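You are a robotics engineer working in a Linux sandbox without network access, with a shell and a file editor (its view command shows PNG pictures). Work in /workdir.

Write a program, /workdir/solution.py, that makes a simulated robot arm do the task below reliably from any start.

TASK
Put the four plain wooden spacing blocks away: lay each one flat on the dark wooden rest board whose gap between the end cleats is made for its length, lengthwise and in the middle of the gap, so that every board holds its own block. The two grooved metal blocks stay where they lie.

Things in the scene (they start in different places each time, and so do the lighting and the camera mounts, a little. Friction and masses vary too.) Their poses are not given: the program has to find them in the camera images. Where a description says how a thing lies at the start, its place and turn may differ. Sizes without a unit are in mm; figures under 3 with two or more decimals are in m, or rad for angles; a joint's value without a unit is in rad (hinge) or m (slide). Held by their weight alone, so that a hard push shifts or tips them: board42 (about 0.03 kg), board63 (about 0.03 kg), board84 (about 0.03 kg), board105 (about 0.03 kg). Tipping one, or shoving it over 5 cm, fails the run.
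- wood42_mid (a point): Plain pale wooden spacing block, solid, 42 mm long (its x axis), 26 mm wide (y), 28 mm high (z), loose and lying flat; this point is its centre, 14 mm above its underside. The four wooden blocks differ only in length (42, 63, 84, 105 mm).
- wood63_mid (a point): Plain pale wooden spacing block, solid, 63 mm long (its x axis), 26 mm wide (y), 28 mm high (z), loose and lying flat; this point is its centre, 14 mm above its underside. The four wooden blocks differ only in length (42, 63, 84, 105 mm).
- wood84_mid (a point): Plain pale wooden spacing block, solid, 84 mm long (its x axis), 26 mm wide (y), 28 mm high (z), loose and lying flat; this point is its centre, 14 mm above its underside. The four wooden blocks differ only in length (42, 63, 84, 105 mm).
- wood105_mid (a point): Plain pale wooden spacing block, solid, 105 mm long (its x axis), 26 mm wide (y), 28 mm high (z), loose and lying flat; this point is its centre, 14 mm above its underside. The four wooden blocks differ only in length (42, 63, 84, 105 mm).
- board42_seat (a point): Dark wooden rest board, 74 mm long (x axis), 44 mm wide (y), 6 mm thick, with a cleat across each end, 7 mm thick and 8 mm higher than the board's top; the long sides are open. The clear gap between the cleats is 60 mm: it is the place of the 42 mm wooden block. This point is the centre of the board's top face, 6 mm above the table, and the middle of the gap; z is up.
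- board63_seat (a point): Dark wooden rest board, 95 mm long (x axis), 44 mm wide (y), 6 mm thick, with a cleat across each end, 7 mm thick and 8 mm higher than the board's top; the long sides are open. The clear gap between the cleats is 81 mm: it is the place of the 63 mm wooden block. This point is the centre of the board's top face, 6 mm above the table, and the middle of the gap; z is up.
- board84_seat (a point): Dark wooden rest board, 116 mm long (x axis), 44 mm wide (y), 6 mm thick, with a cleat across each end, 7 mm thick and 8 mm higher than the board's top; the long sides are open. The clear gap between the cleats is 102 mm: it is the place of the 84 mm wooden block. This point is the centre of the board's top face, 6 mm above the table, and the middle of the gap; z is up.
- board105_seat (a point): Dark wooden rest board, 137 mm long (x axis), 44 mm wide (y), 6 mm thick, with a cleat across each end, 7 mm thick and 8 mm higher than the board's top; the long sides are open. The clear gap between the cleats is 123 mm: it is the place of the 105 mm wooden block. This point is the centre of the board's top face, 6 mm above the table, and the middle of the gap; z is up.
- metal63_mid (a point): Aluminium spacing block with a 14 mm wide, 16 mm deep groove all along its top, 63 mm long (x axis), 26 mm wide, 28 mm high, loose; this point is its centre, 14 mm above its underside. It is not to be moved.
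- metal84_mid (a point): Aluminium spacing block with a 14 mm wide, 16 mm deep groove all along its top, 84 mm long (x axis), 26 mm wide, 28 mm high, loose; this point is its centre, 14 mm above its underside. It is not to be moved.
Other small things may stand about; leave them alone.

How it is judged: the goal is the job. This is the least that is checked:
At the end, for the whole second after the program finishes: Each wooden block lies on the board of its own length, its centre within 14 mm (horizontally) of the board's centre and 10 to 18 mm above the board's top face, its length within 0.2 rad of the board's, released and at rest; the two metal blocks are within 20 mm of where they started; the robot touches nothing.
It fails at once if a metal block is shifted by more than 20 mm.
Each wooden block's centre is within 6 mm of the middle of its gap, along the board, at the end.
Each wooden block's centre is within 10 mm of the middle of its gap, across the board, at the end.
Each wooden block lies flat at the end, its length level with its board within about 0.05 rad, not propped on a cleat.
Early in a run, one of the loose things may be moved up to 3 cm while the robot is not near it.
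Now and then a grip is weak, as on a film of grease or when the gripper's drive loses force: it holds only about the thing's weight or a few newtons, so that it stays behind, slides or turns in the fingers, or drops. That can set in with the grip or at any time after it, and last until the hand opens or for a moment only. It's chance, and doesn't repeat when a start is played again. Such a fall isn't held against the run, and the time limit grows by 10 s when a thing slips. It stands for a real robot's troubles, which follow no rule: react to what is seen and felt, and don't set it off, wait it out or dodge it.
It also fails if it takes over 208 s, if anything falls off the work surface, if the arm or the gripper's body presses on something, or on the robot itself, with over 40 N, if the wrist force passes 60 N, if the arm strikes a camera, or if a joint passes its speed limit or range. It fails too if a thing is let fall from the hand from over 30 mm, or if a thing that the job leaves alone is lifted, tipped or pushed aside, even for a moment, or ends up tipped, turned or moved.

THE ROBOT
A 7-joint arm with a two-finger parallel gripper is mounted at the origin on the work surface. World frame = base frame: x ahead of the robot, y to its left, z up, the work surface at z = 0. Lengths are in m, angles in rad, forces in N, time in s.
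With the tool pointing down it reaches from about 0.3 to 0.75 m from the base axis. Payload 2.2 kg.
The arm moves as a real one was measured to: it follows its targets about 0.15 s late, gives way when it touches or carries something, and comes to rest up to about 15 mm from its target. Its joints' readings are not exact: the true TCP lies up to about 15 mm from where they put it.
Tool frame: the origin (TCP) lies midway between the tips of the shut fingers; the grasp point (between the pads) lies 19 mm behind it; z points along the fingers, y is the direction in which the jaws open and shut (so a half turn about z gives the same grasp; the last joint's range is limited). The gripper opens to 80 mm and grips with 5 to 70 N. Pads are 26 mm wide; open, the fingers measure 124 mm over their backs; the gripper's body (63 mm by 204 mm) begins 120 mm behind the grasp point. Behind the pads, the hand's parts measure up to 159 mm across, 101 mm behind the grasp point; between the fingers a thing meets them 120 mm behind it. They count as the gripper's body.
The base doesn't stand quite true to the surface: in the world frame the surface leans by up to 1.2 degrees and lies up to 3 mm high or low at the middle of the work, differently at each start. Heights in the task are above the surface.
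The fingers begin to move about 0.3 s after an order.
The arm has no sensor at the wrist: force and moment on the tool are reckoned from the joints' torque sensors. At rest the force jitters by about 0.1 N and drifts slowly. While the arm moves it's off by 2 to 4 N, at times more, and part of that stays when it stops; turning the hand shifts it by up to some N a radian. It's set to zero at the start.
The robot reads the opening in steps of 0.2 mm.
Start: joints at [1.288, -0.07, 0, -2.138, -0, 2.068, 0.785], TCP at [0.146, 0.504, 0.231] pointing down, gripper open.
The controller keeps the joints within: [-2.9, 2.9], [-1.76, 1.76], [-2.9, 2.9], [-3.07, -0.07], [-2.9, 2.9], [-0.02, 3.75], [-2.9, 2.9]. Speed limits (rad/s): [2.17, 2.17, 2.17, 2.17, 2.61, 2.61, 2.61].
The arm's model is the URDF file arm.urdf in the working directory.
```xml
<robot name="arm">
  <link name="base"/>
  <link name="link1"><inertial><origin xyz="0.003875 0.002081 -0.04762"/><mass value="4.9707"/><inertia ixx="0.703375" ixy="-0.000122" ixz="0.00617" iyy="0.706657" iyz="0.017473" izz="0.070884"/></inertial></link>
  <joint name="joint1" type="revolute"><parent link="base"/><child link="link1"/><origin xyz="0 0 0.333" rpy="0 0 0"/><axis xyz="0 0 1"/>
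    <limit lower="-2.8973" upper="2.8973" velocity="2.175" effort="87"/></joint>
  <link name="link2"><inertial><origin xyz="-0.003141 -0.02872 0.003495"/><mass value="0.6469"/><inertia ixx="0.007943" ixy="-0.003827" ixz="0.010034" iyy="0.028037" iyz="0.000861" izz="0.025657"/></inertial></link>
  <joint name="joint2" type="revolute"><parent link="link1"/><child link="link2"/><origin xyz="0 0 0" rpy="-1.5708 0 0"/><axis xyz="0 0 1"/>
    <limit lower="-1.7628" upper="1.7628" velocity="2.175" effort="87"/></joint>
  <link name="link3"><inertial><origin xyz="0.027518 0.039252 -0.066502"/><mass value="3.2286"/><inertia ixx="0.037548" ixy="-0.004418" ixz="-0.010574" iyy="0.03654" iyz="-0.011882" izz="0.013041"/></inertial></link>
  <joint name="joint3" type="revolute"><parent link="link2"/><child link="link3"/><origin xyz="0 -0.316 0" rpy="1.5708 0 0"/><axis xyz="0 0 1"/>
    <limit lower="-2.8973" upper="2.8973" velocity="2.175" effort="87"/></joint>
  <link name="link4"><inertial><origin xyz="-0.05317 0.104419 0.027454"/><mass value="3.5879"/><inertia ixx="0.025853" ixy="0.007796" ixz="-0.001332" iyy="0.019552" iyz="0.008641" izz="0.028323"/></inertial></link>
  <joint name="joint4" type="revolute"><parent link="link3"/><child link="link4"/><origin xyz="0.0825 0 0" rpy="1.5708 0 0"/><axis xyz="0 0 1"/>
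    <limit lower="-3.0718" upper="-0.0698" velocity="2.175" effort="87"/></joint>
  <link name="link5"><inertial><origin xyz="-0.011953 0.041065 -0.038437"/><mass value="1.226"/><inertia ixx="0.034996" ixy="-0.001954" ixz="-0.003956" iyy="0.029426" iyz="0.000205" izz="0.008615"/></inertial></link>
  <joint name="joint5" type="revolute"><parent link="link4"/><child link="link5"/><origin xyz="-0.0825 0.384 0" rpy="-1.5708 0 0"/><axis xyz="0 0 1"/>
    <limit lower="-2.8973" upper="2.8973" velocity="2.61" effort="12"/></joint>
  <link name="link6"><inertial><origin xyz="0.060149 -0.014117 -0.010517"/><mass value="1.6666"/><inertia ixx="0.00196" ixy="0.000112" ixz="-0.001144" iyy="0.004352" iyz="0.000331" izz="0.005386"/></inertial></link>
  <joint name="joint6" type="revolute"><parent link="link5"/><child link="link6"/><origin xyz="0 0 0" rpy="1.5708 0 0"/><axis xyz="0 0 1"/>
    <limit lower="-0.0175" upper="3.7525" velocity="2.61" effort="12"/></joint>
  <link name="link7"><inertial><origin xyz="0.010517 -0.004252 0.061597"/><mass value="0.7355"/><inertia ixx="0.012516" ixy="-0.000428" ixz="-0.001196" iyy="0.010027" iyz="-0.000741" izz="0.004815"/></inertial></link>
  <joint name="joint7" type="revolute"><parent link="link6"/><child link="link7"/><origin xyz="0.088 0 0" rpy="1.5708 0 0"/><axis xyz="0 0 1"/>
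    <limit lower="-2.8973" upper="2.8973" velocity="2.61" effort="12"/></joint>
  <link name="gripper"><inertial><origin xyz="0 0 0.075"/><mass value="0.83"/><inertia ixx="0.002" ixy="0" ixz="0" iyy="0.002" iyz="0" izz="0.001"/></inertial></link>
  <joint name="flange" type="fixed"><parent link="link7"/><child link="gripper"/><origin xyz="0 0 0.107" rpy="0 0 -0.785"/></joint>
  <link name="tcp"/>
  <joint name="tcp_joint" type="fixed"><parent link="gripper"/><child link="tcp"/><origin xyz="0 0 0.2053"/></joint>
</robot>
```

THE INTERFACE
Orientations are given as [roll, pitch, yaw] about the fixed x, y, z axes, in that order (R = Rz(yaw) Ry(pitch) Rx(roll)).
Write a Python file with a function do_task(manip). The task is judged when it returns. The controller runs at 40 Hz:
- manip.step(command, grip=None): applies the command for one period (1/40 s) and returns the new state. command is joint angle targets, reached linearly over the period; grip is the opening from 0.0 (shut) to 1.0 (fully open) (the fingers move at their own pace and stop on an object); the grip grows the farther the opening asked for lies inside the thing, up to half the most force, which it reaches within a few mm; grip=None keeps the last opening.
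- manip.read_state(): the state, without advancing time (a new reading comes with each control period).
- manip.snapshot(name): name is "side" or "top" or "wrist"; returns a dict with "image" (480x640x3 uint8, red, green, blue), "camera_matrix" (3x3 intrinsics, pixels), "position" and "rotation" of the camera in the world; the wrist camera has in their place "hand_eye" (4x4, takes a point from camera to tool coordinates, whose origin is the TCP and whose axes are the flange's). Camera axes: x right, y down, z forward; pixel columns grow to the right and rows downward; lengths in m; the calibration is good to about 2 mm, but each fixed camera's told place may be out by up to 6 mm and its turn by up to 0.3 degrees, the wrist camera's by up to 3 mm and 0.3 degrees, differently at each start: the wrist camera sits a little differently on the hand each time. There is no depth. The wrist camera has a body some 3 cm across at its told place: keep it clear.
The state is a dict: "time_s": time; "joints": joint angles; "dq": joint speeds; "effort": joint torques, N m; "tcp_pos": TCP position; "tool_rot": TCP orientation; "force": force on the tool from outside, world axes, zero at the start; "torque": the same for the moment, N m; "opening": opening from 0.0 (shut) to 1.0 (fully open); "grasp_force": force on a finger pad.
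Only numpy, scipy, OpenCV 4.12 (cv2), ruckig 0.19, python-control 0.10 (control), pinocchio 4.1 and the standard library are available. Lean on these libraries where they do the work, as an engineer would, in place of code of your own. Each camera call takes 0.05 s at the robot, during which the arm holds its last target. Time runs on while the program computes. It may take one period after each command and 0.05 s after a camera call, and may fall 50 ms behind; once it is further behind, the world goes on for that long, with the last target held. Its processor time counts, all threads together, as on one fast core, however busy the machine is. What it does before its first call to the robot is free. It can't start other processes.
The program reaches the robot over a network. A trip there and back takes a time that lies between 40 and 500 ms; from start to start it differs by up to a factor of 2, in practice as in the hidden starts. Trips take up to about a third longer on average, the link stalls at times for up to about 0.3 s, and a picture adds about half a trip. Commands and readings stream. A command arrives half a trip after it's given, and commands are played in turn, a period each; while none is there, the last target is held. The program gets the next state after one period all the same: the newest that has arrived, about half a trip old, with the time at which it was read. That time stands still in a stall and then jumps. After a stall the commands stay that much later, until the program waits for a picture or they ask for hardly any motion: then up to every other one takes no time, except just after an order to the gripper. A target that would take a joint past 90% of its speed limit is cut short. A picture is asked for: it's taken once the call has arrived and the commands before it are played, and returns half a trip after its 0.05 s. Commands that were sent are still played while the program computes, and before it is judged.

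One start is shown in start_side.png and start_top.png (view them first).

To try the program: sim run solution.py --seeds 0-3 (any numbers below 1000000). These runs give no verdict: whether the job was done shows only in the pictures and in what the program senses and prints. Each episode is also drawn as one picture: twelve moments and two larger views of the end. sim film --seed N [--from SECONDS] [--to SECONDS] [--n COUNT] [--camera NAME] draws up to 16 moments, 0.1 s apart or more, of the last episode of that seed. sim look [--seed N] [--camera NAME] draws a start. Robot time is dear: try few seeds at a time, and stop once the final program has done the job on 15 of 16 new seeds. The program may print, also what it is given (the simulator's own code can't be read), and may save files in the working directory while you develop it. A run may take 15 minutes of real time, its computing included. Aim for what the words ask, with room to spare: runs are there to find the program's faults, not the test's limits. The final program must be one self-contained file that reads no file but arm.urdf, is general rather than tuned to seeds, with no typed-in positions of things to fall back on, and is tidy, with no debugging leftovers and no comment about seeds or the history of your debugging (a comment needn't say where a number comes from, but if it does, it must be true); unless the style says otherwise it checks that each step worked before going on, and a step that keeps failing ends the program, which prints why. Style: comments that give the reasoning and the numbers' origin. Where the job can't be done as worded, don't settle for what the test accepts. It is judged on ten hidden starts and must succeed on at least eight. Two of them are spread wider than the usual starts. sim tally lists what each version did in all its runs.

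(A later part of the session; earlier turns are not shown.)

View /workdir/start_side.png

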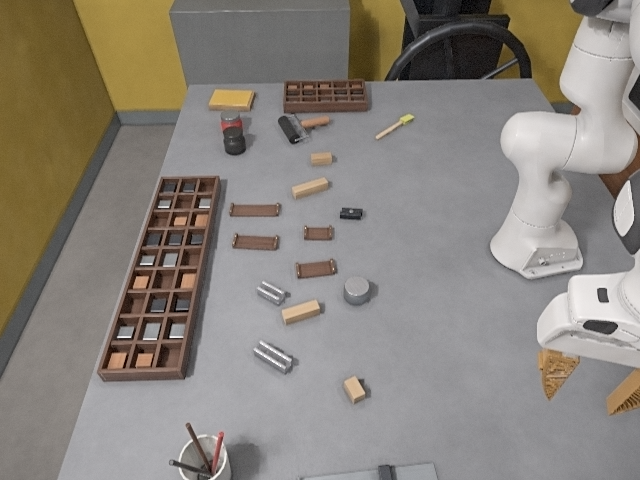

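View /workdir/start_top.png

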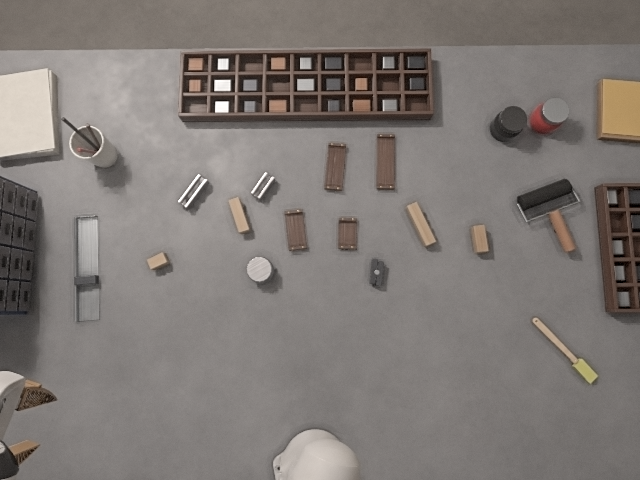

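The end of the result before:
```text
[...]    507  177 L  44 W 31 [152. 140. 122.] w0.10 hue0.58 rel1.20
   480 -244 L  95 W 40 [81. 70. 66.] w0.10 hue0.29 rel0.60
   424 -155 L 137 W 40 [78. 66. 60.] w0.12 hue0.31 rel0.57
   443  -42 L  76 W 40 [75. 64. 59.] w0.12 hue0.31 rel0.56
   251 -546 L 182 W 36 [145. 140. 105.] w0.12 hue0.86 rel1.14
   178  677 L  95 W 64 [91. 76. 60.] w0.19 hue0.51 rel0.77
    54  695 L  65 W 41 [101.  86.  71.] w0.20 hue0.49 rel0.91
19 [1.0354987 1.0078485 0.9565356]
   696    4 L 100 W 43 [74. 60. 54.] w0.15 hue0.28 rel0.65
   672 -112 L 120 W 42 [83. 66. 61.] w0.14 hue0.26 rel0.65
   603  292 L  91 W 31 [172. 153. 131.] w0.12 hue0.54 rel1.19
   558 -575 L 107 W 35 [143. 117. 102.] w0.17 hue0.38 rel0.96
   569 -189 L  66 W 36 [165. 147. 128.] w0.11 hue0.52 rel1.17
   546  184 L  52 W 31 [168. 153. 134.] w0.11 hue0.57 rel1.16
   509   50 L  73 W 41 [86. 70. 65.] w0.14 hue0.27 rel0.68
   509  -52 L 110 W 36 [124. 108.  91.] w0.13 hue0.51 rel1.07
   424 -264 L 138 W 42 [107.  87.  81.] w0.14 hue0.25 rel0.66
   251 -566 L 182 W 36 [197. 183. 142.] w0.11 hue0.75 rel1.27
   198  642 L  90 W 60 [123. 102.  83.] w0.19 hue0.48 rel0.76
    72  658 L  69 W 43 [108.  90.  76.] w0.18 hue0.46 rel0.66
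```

```bash
cd /workdir; cat > probe1.py <<'E'
import numpy as np, pickle, cv2, pinocchio as pin
from scipy.spatial.transform import Rotation as Rot
M=pin.buildModelFromUrdf('arm.urdf');D=M.createData();F=M.getFrameId('tcp')
def fk(q):
    pin.framesForwardKinematics(M,D,q);return D.oMf[F].homogeneous.copy()
def ik(x,q):
    R=Rot.from_euler('xyz',[np.pi,0,x[3]]).as_matrix();q=q.copy()
    for _ in range(4):
        T=fk(q);e=np.r_[x[:3]-T[:3,3],pin.log3(R@T[:3,:3].T)]
        J=pin.computeFrameJacobian(M,D,q,F,pin.LOCAL_WORLD_ALIGNED);i=[0,1,3,4,5,6]
        q[i]+=np.linalg.solve(J[:,i],e)
    return q
def do_task(m):
    s=m.read_state();log=[];pics=[]
    S=dict(q=np.array([1.288,-0.07,0,-2.138,0,2.068,0.785]));S['x']=np.r_[fk(S['q'])[:3,3],1.288]
    def step(g=None):
        s=m.step(S['q'],g);log.append((S['q'].copy(),s,len(pics)))
    def hold(t,g=None):
        for _ in range(int(t*40)):step(g)
    def move(x,t):
        x0=S['x'];x=np.array(x,float)
        for u in np.linspace(0,1,int(t*40)):
            S['q']=ik(x0+(x-x0)*(10*u**3-15*u**4+6*u**5),S['q']);step()
        S['x']=x
    def snap(n='wrist'):
        p=m.snapshot(n);p['s']=m.read_state();pics.append(p)
    snap('top');snap('side');snap()
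    hold(1.5,0.);snap();hold(1.2,.33);snap();hold(1.2,.58);snap()
    move([.418,-.097,.15,1.4],3);hold(1.5);snap()
    move([.418,-.097,.06,1.4],1.2);hold(1.5);snap()
    for k in range(1,6): move([.418+.002*k,-.097,.06,1.4],.2);hold(.8)
    for k in range(1,6): move([.428,-.097+.002*k,.06,1.4],.2);hold(.8)
    move([.454,.028,.10,0.1],1.5);hold(1.5);snap()
    move([.454,.028,.045,0.1],1.5);hold(1.5);snap()
    move([.37,.02,.08,0.1],1.);hold(1.5);snap()
    move([.605,.113,.08,0.2],1.5);hold(1.5);snap()
    move([.673,-.174,.08,1.6],2);hold(1.5);snap()
    move([.387,-.348,.08,0.2],2);hold(1.5);snap()
    pickle.dump((log,pics),open('d/p1.pkl','wb'))
E
sim run probe1.py --seeds 1; cat > t2.py <<'E'
import pickle,numpy as np,cv2,matplotlib.pyplot as plt
from probe1 import fk
log,pics=pickle.load(open('d/p1.pkl','rb'))
I=[p['image'][...,::-1] for p in pics[2:]]
cv2.imwrite('m.png',np.vstack([np.hstack(I[k:k+3]) for k in (0,3,6,9)]))
qc=np.array([l[0] for l in log]);q=np.array([l[1]['joints'] for l in log]);t=np.array([l[1]['time_s'] for l in log])
f,a=plt.subplots(6,1,figsize=(18,16))
a[0].plot(t,(q-qc)*1000);a[0].set_ylim(-25,25);a[0].legend(range(1,8))
pc=np.array([fk(x)[:3,3] for x in qc]);p=np.array([l[1]['tcp_pos'] for l in log])
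a[1].plot(t,(p-pc)*1000);a[1].set_ylim(-20,20)
a[2].plot(t,[l[1]['force'] for l in log]);a[3].plot(t,[l[1]['opening'] for l in log]);a[4].plot(t[1:],np.diff(t))
k=np.array([l[2]==8 for l in log]);k&=np.cumsum(k)<400
a[5].plot(t[k],(p[k]-pc[k][0])*1000);a[5].plot(t[k],(pc[k]-pc[k][0])*1000,'--')
for x in a:x.grid()
plt.tight_layout();plt.savefig('z.png')
print(np.abs(p-np.array([fk(x)[:3,3] for x in q])).max())
E
python3 t2.py
```

View /workdir/m.png

View /workdir/z.png

```text
seed 1: ran (48.72 s, 0.07 s of it while the program computed)
  peaks (forces smoothed over 0.04 s; joint_speed as a share of its limit): {'wrist_N': 1.54, 'joint_speed': 0.74}
seed 1 drawn, picture: /workdir/pics/film_3_1.png
1 run
5.218921497296414e-06
```

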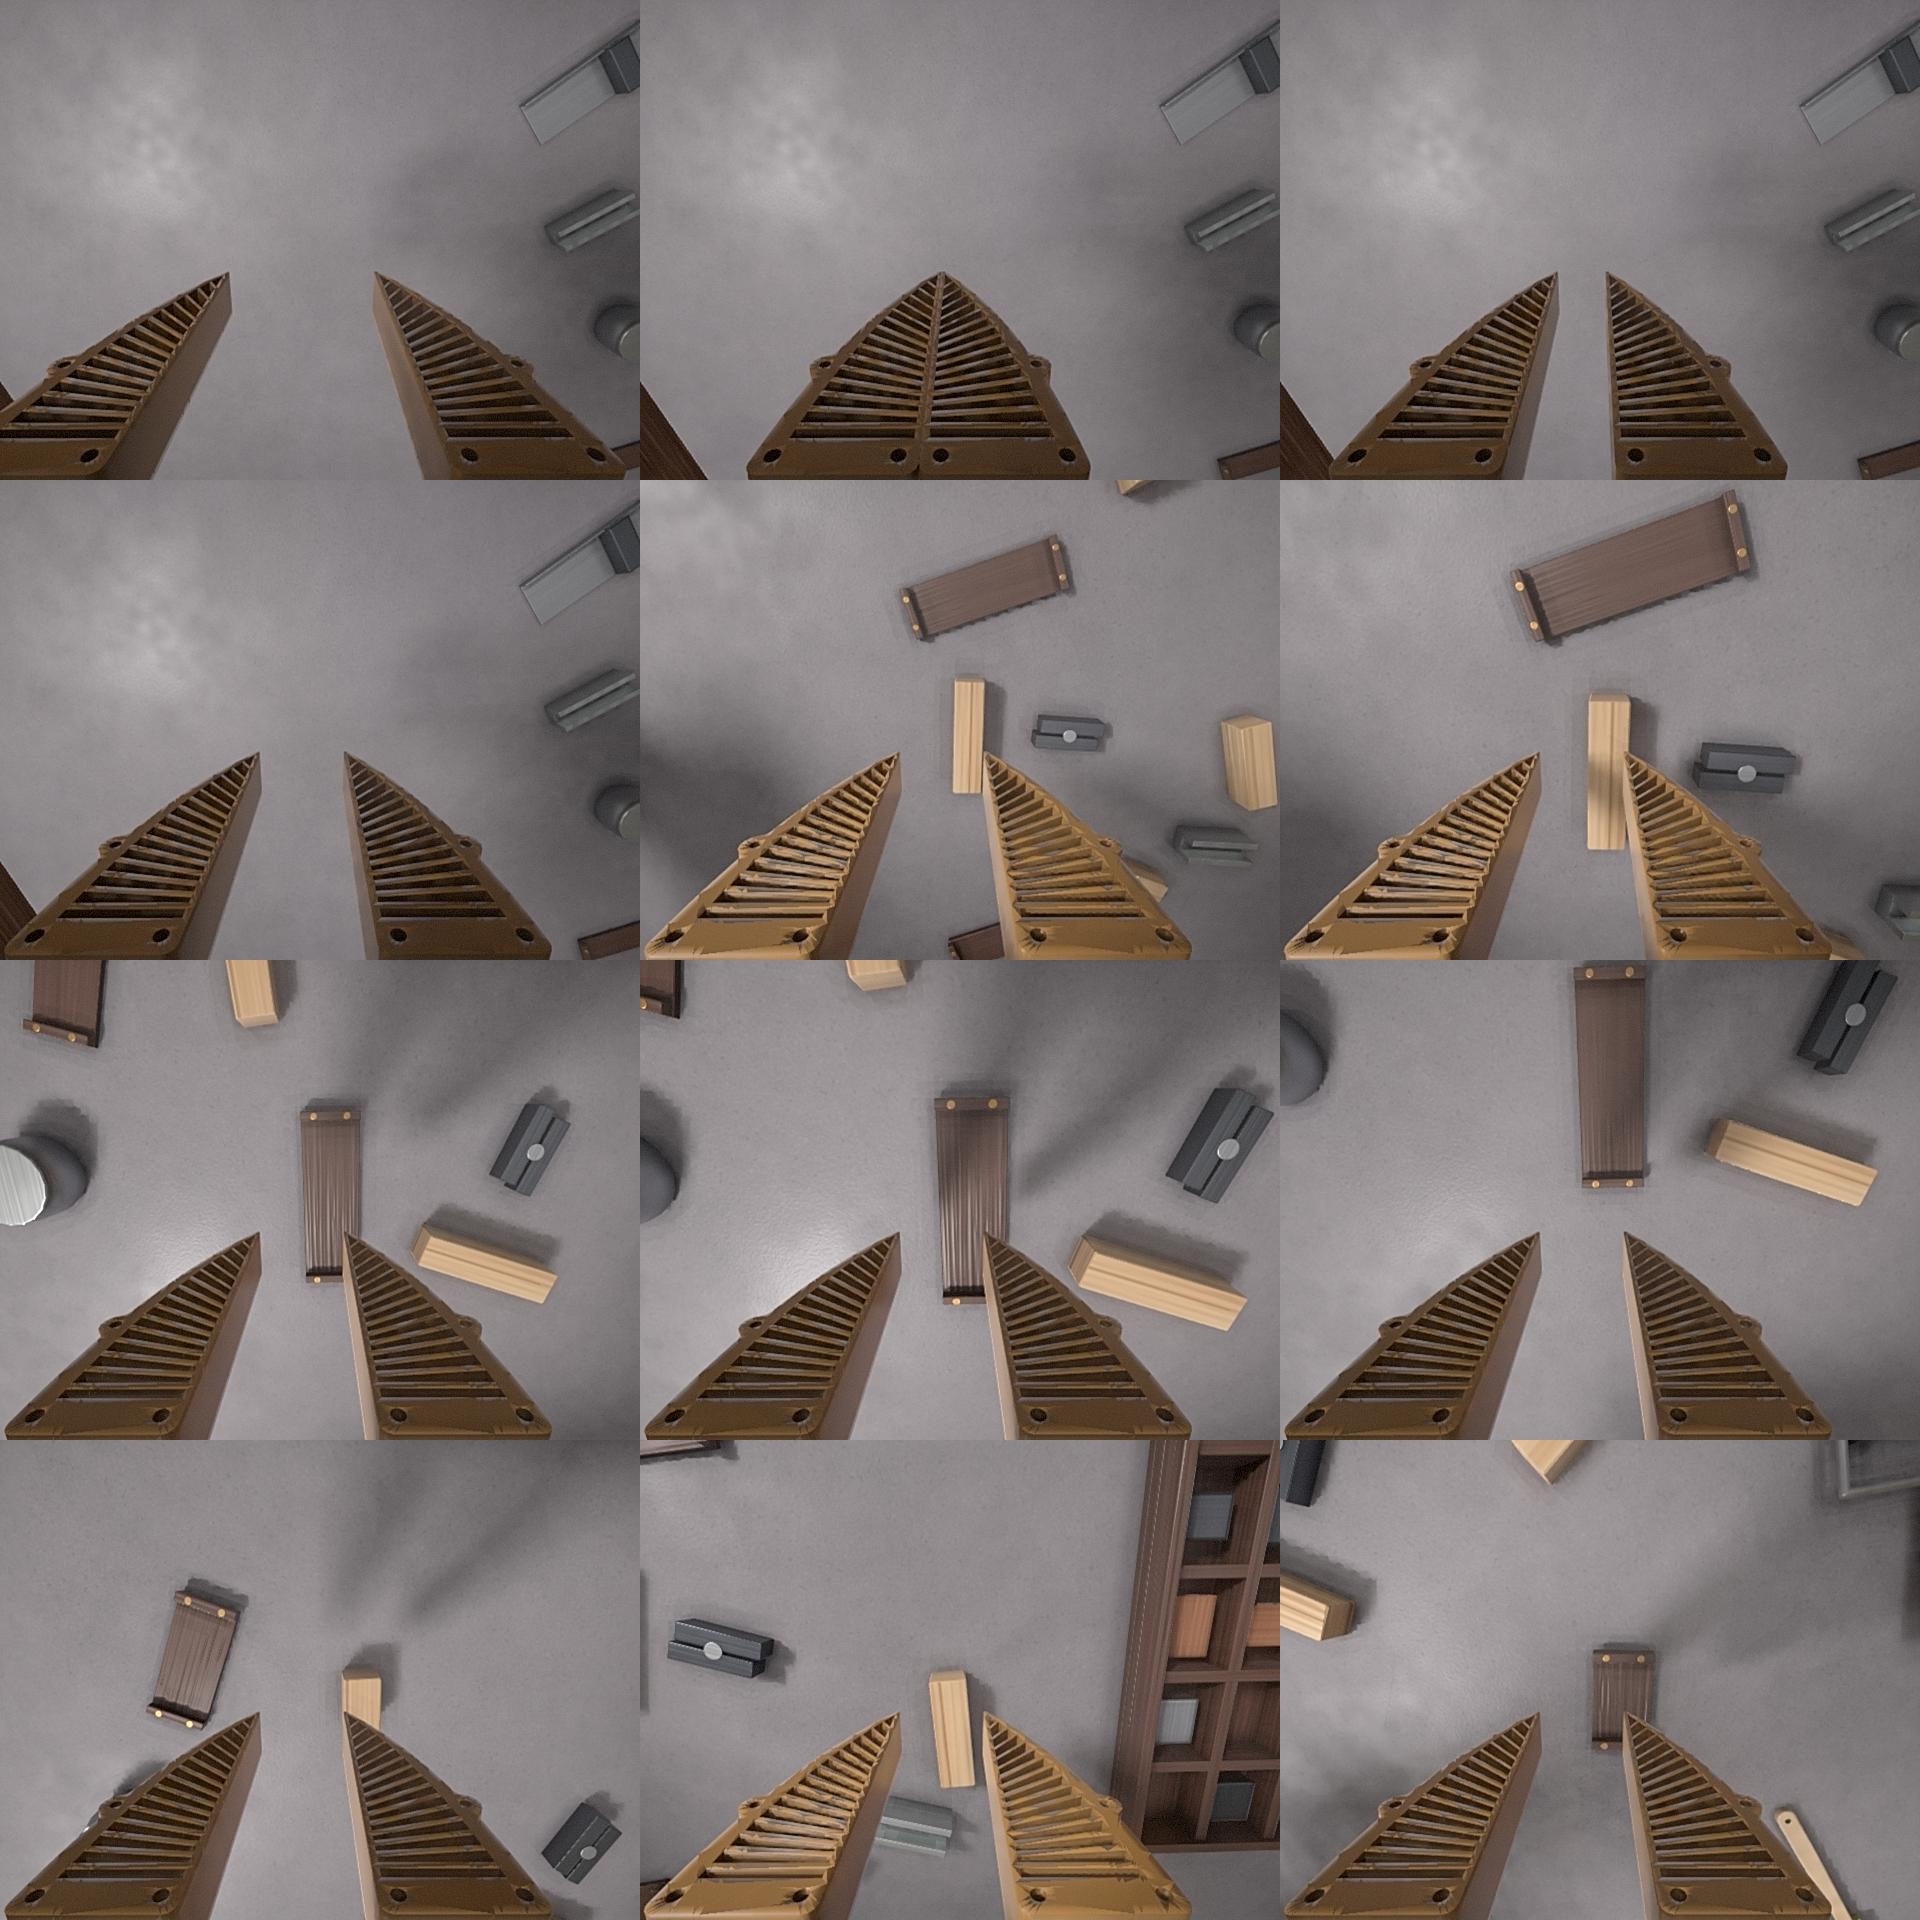

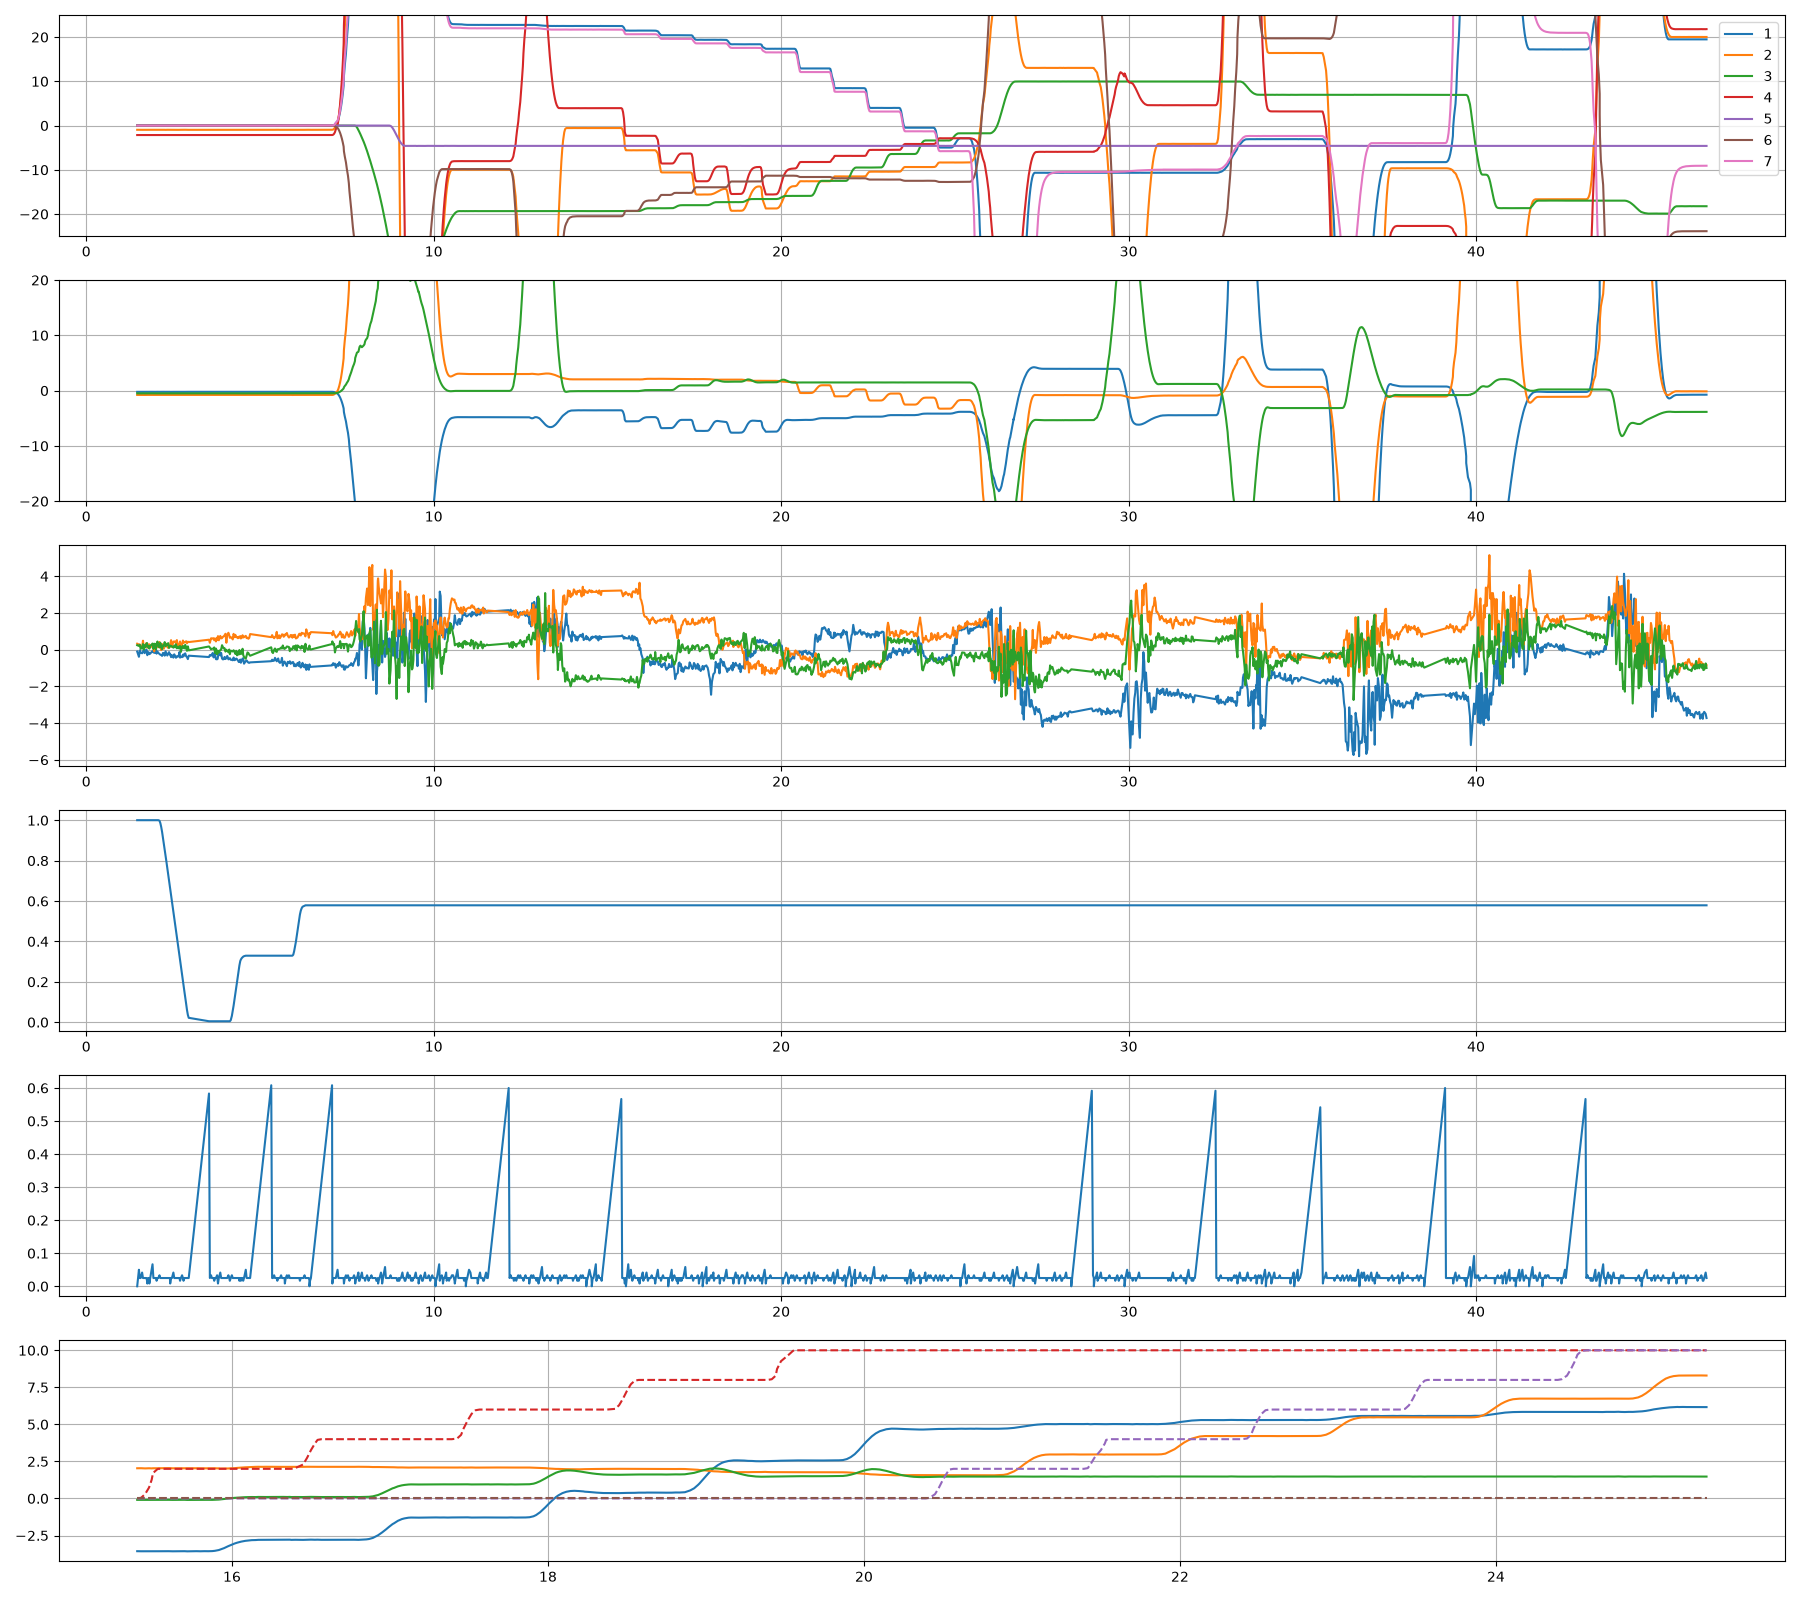

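```bash
cd /workdir; cat > t3.py <<'E'
import pickle,numpy as np,cv2,matplotlib.pyplot as plt
from probe1 import *
from scipy.optimize import least_squares
np.set_printoptions(precision=3,suppress=True,linewidth=160)
log,pics=pickle.load(open('d/p1.pkl','rb'))
qc=np.array([l[0] for l in log]);q=np.array([l[1]['joints'] for l in log]);t=np.array([l[1]['time_s'] for l in log]);dq=np.array([l[1]['dq'] for l in log]);ef=np.array([l[1]['effort'] for l in log])
J=np.array([pin.computeFrameJacobian(M,D,x,F,pin.LOCAL_WORLD_ALIGNED).copy() for x in q])
G=M.getFrameId('gripper')
Jg=np.array([pin.computeFrameJacobian(M,D,x,G,pin.LOCAL_WORLD_ALIGNED).copy() for x in q])
g=np.array([pin.computeGeneralizedGravity(M,D,x).copy() for x in q])
rest=[i for i in range(300,len(q)-2) if np.abs(qc[i]-qc[i-25]).max()<1e-7 and np.abs(qc[i+1]-qc[i]).max()>1e-7]
for nm,JJ,kx in [('tcp750',J,750),('fl750',Jg,750),('fl400',Jg,400)]:
    print(nm);pv=280
    for i in rest:
        K=JJ[i].T@np.diag([kx]*3+[15]*3)@JJ[i]+np.diag([40,30,50,25,35,25,10])
        last=[]
        for j in range(7):
            k=np.nonzero(np.abs(q[pv:i,j]-q[i,j])>5e-4)[0]
            last.append('.' if not len(k) else '+-'[int(q[pv+k[-1],j]>q[i,j])])
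        print('%5.1f'%t[i],' '.join('%s%6.2f '%(a,b) for a,b in zip(last,K@(qc[i]-q[i]))),(ef[i-8:i]-g[i]).mean(0) if kx==400 else '');pv=i
E
python3 t3.py
for s in $(seq 2 17); do sim look --seed $s --camera wrist; done | tail -1
python3 -c "
import cv2,numpy as np,glob,re
fs=sorted(glob.glob('pics/look_*'),key=lambda s:int(re.findall(r'\d+',s)[0]))[-16:]
for f in ['pics/look_7.png']+fs:
    a=cv2.imread(f).astype(float);w=(a[...,2]-a[...,0])/(a[...,2]+a[...,0]+10);w-=np.median(w)
    o=[]
    for x0,x1 in((190,300),(310,420)):
        v,u=np.nonzero(w[240:,x0:x1]>.08);k=v<=v.min()+1;o+=[u[k].mean()+x0,v.min()+240]
    print(f,np.round(o,1),round(o[2]-o[0],1))
I=[cv2.resize(cv2.imread(f),None,fx=.6,fy=.6) for f in fs]
cv2.imwrite('m.png',np.vstack([np.hstack(I[k:k+4]) for k in (0,4,8,12)]))
"
```

View /workdir/m.png

```text
tcp750
 12.2 - -1.29  + -0.58  +  0.68  +  2.40  . -0.25  +  1.63  - -0.44  
 15.4 . -1.05  + -1.04  .  0.83  -  1.91  . -0.10  +  1.68  . -0.44  
 16.4 . -0.97  . -1.05  +  0.83  .  2.53  . -0.08  +  1.83  . -0.42  
 17.4 . -0.90  . -0.69  +  0.82  +  2.56  . -0.06  .  1.81  . -0.40  
 18.4 . -0.83  + -0.40  +  0.82  +  2.57  . -0.04  .  1.78  . -0.38  
 19.4 . -0.74  + -0.41  +  0.83  +  2.51  . -0.02  .  1.70  . -0.35  
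 20.4 . -0.66  + -0.37  +  0.84  +  2.43  .  0.00  .  1.61  . -0.33  
 21.4 . -0.36  . -0.29  +  0.78  .  2.17  .  0.08  .  1.50  . -0.24  
 22.4 . -0.01  . -0.24  +  0.79  .  1.94  .  0.17  .  1.41  . -0.15  
 23.4 .  0.33  . -0.18  +  0.80  .  1.72  .  0.26  .  1.31  . -0.06  
 24.4 .  0.68  . -0.13  +  0.81  .  1.50  .  0.35  .  1.22  .  0.03  
 25.4 +  0.83  . -0.08  +  0.79  .  1.29  .  0.42  .  1.14  .  0.13  
 28.9 +  0.56  - -1.32  + -0.38  + -0.08  .  0.44  - -1.56  +  0.31  
 32.5 .  0.46  + -0.69  . -0.46  -  1.85  .  0.39  +  1.93  +  0.30  
 35.5 . -0.17  - -0.55  - -0.63  - -0.95  .  0.28  - -1.27  .  0.17  
 39.1 +  0.78  +  0.32  .  0.15  +  0.33  .  0.36  - -1.13  +  0.12  
 43.1 -  0.13  +  0.96  +  1.75  +  0.42  .  0.34  - -1.20  - -0.44  
fl750
 12.2 - -1.18  +  0.21  +  0.71  +  1.20  . -0.03  +  0.67  - -0.44  
 15.4 . -1.16  + -0.29  .  0.71  -  0.36  .  0.01  +  0.81  . -0.44  
 16.4 . -1.08  . -0.13  +  0.72  .  0.93  .  0.01  +  0.81  . -0.42  
 17.4 . -1.00  .  0.28  +  0.72  +  1.05  .  0.02  .  0.76  . -0.40  
 18.4 . -0.93  +  0.60  +  0.72  +  1.13  .  0.03  .  0.71  . -0.38  
 19.4 . -0.85  +  0.56  +  0.72  +  1.14  .  0.03  .  0.67  . -0.35  
 20.4 . -0.77  +  0.56  +  0.72  +  1.14  .  0.04  .  0.63  . -0.33  
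 21.4 . -0.49  .  0.56  +  0.65  .  0.95  .  0.08  .  0.59  . -0.24  
 22.4 . -0.15  .  0.55  +  0.66  .  0.79  .  0.11  .  0.57  . -0.15  
 23.4 .  0.18  .  0.54  +  0.66  .  0.64  .  0.15  .  0.54  . -0.06  
 24.4 .  0.52  .  0.54  +  0.67  .  0.48  .  0.18  .  0.51  .  0.03  
 25.4 +  0.67  .  0.52  +  0.64  .  0.33  .  0.22  .  0.49  .  0.13  
 28.9 +  0.33  - -1.98  + -0.60  +  1.26  .  0.35  - -0.75  +  0.31  
 32.5 .  0.31  +  0.21  . -0.61  -  0.07  .  0.34  +  0.93  +  0.30  
 35.5 . -0.41  - -1.19  - -0.86  -  0.01  .  0.33  - -0.58  .  0.17  
 39.1 +  0.70  +  0.07  .  0.02  +  1.33  .  0.24  - -0.75  +  0.12  
 43.1 - -1.21  +  0.77  +  0.49  +  1.26  .  0.14  - -0.88  - -0.44  
fl400
 12.2 - -0.95  +  0.20  +  0.93  +  0.79  . -0.02  +  0.53  - -0.44  [-2.132  0.758 -0.187  0.716 -0.189  0.46  -0.443]
 15.4 . -0.94  + -0.26  .  0.93  -  0.26  . -0.00  +  0.78  . -0.44  [-2.549 -0.644 -0.662  1.161  0.145  0.997 -0.289]
 16.4 . -0.88  . -0.09  +  0.92  .  0.62  .  0.01  +  0.73  . -0.42  [-1.725 -0.084  0.075  1.723  0.134  1.011 -0.221]
 17.4 . -0.82  .  0.22  +  0.89  +  0.71  .  0.01  .  0.66  . -0.40  [-1.57   0.563  0.146  1.727  0.114  0.944 -0.2  ]
 18.4 . -0.77  +  0.46  +  0.87  +  0.77  .  0.02  .  0.61  . -0.38  [-0.972  0.999  0.675  1.579  0.081  0.809 -0.232]
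 19.4 . -0.71  +  0.43  +  0.85  +  0.77  .  0.03  .  0.56  . -0.35  [-0.383  1.092  1.185  1.037 -0.035  0.619 -0.334]
 20.4 . -0.66  +  0.44  +  0.83  +  0.77  .  0.04  .  0.52  . -0.33  [-0.577  0.482  0.928  1.81   0.092  0.799 -0.238]
 21.4 . -0.45  .  0.43  +  0.69  .  0.66  .  0.08  .  0.50  . -0.24  [ 0.183  0.63   1.303  0.951  0.003  0.528 -0.294]
 22.4 . -0.21  .  0.41  +  0.61  .  0.55  .  0.11  .  0.49  . -0.15  [ 0.362  0.56   1.156  0.918  0.061  0.527 -0.18 ]
 23.4 .  0.03  .  0.39  +  0.51  .  0.45  .  0.15  .  0.48  . -0.06  [-0.131  1.102  0.339  0.728  0.166  0.517  0.067]
 24.4 .  0.28  .  0.37  +  0.43  .  0.36  .  0.19  .  0.47  .  0.03  [0.323 0.595 0.465 1.116 0.246 0.652 0.167]
 25.4 +  0.38  .  0.34  +  0.35  .  0.26  .  0.23  .  0.46  .  0.13  [0.103 0.836 0.077 0.255 0.204 0.385 0.174]
 28.9 +  0.28  - -1.14  + -0.65  +  0.65  .  0.35  - -0.88  +  0.31  [-0.062 -2.384 -0.972  3.233  0.317 -0.1    0.362]
 32.5 .  0.27  +  0.04  . -0.65  -  0.11  .  0.34  +  0.94  +  0.30  [-0.561  0.602 -1.499  1.053  0.403  1.191  0.445]
 35.5 . -0.23  - -0.82  - -0.70  - -0.08  .  0.33  - -0.58  .  0.17  [-0.208 -1.108 -0.694  1.033  0.268 -0.253  0.194]
 39.1 +  0.49  +  0.30  . -0.19  +  0.85  .  0.23  - -0.90  +  0.12  [-0.213 -0.384 -0.845  2.67   0.221 -0.286  0.247]
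 43.1 - -0.86  +  0.78  +  0.79  +  0.91  .  0.16  - -1.02  - -0.44  [-2.115  1.835 -0.377  0.908 -0.002 -0.932 -0.346]
picture: /workdir/pics/look_35.png
pics/look_7.png [226.5 273.  375.8 272. ] 149.3
pics/look_20.png [230.9 273.  380.8 273. ] 149.8
pics/look_21.png [230.1 269.  380.  270. ] 149.9
pics/look_22.png [231.2 268.  379.  268. ] 147.8
pics/look_23.png [231.1 265.  381.3 265. ] 150.3
pics/look_24.png [230.8 272.  382.  271. ] 151.2
pics/look_25.png [228.7 270.  379.1 271. ] 150.4
pics/look_26.png [228.2 272.  378.1 271. ] 149.9
pics/look_27.png [231.2 271.  382.8 270. ] 151.7
pics/look_28.png [227.1 273.  375.8 272. ] 148.7
pics/look_29.png [232.8 273.  381.6 274. ] 148.8
pics/look_30.png [228.5 270.  379.8 270. ] 151.3
pics/look_31.png [232.8 270.  383.  270. ] 150.2
pics/look_32.png [231.5 272.  381.  273. ] 149.5
pics/look_33.png [224.2 271.  375.2 271. ] 150.9
pics/look_34.png [229.2 274.  379.9 275. ] 150.7
pics/look_35.png [227.9 268.  380.3 268. ] 152.4
```

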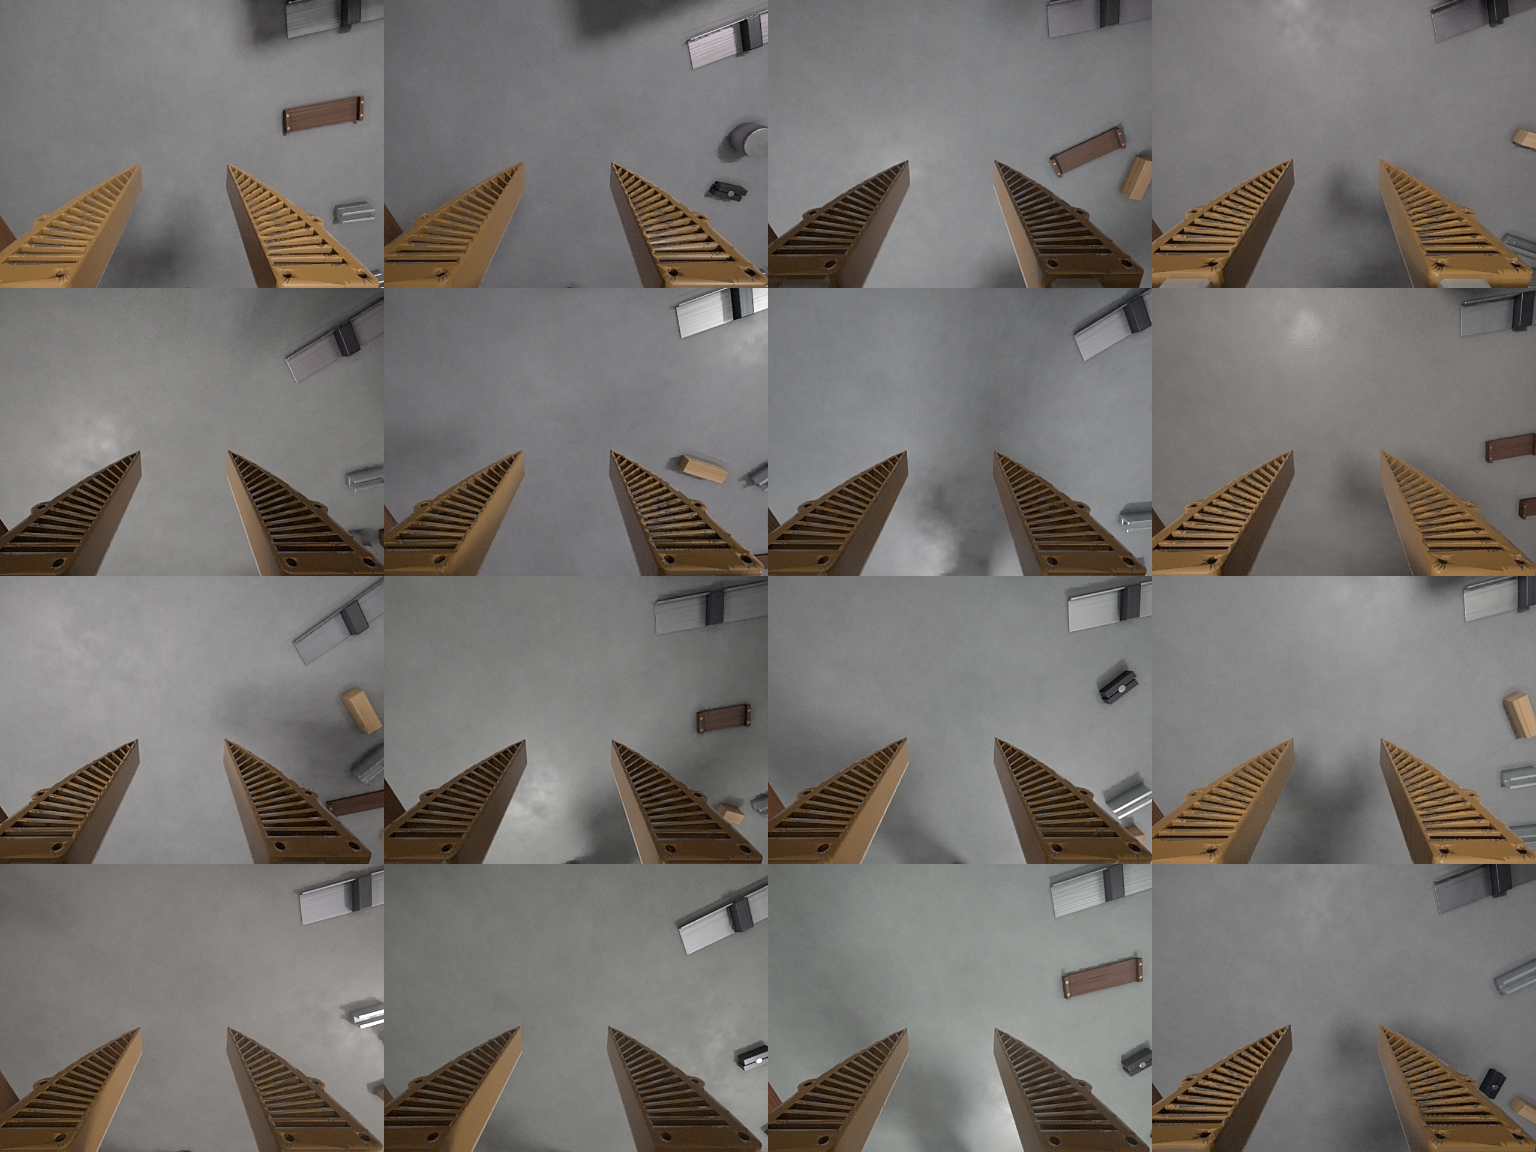

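```bash
cd /workdir; cat > t4.py <<'E'
import pickle,numpy as np,cv2
np.set_printoptions(linewidth=200)
log,pics=pickle.load(open('d/p1.pkl','rb'))
def cr(i,x,y,w=150,h=110):
    a=pics[i]['image'][y:y+h,x:x+w];f=a.astype(float);c=np.clip((f[...,0]-f[...,2])*3+20,0,255).astype(np.uint8)
    return cv2.resize(np.vstack([a[...,::-1],cv2.cvtColor(c,8)]),None,fx=4,fy=4,interpolation=0)
cv2.imwrite('z.png',np.hstack([cr(10,410,140),cr(9,260,110),cr(11,290,210)]))
for i,y,x0,x1 in [(7,235,300,360),(10,100,290,306),(10,100,358,374)]:
    a=pics[i]['image'][y-2:y+3,x0:x1].mean(0);print((a@[.3,.59,.11]).astype(int));print((a[:,0]-a[:,2]).astype(int))
p=pics[2];K=p['camera_matrix'];H=p['hand_eye']
def bp(u,v,ax,val):
    r=H[:3,:3]@np.linalg.solve(K,[u,v,1]);return (1000*(H[:3,3]+r*(val-H[ax,3])/r[ax])).round(1)
print(bp(229.5,270.8,2,0),bp(379.8,270.7,2,0))
for uv in [(231+3,312-2),(152+3,478-2),(112+3,465-2),(229+3,272-2)]:print('inner',bp(*uv,1,-.04))
for uv in [(3,410),(53,360),(83,352),(153,309),(200,284)]:print('outer',bp(*uv,0,.013))
E
python3 t4.py
```

View /workdir/z.png

```text
[131 131 133 128 128 126 126 122 152 196 193 184 180 174 172 172 177 180 183 185 185 184 181 178 174 177 181 185 189 187 176 153 141 153 169 182 183 175 169 168 170 173 175 176 175 175 177 179 174
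 127  95  62  69  70  70  71  73  73  75  77]
[ 7  8  8  8  9 11 16 25 37 49 58 64 67 68 68 69 70 70 70 70 71 70 70 70 70 70 70 69 69 68 68 69 69 71 72 72 71 70 70 70 71 70 70 70 70 69 67 63 56 46 35 24 17 13 11 11 11 10 11 10]
[140 133 129 128 128 128 130 116  84  93  93  97  98  96  95  97]
[ 3  3  3  3  4  6  9 13 18 22 24 25 25 25 26 26]
[72 73 68 69 68 63 77 73 73 75 77 80 88 93 97 96]
[19 19 18 17 15 12  9  6  5  4  4  4  4  4  4  4]
[ 10.6 -41.4   0. ] [10.7 41.6  0. ]
inner [-12.4 -40.   -1.9]
inner [ -12.4  -40.  -103.7]
inner [   9.4  -40.  -118.6]
inner [ 11.  -40.    0.1]
outer [  13.   -76.1 -105.9]
outer [ 13.  -78.3 -84.2]
outer [ 13.  -71.4 -79.8]
outer [ 13.  -61.4 -49.2]
outer [ 13.  -50.  -23.4]
```

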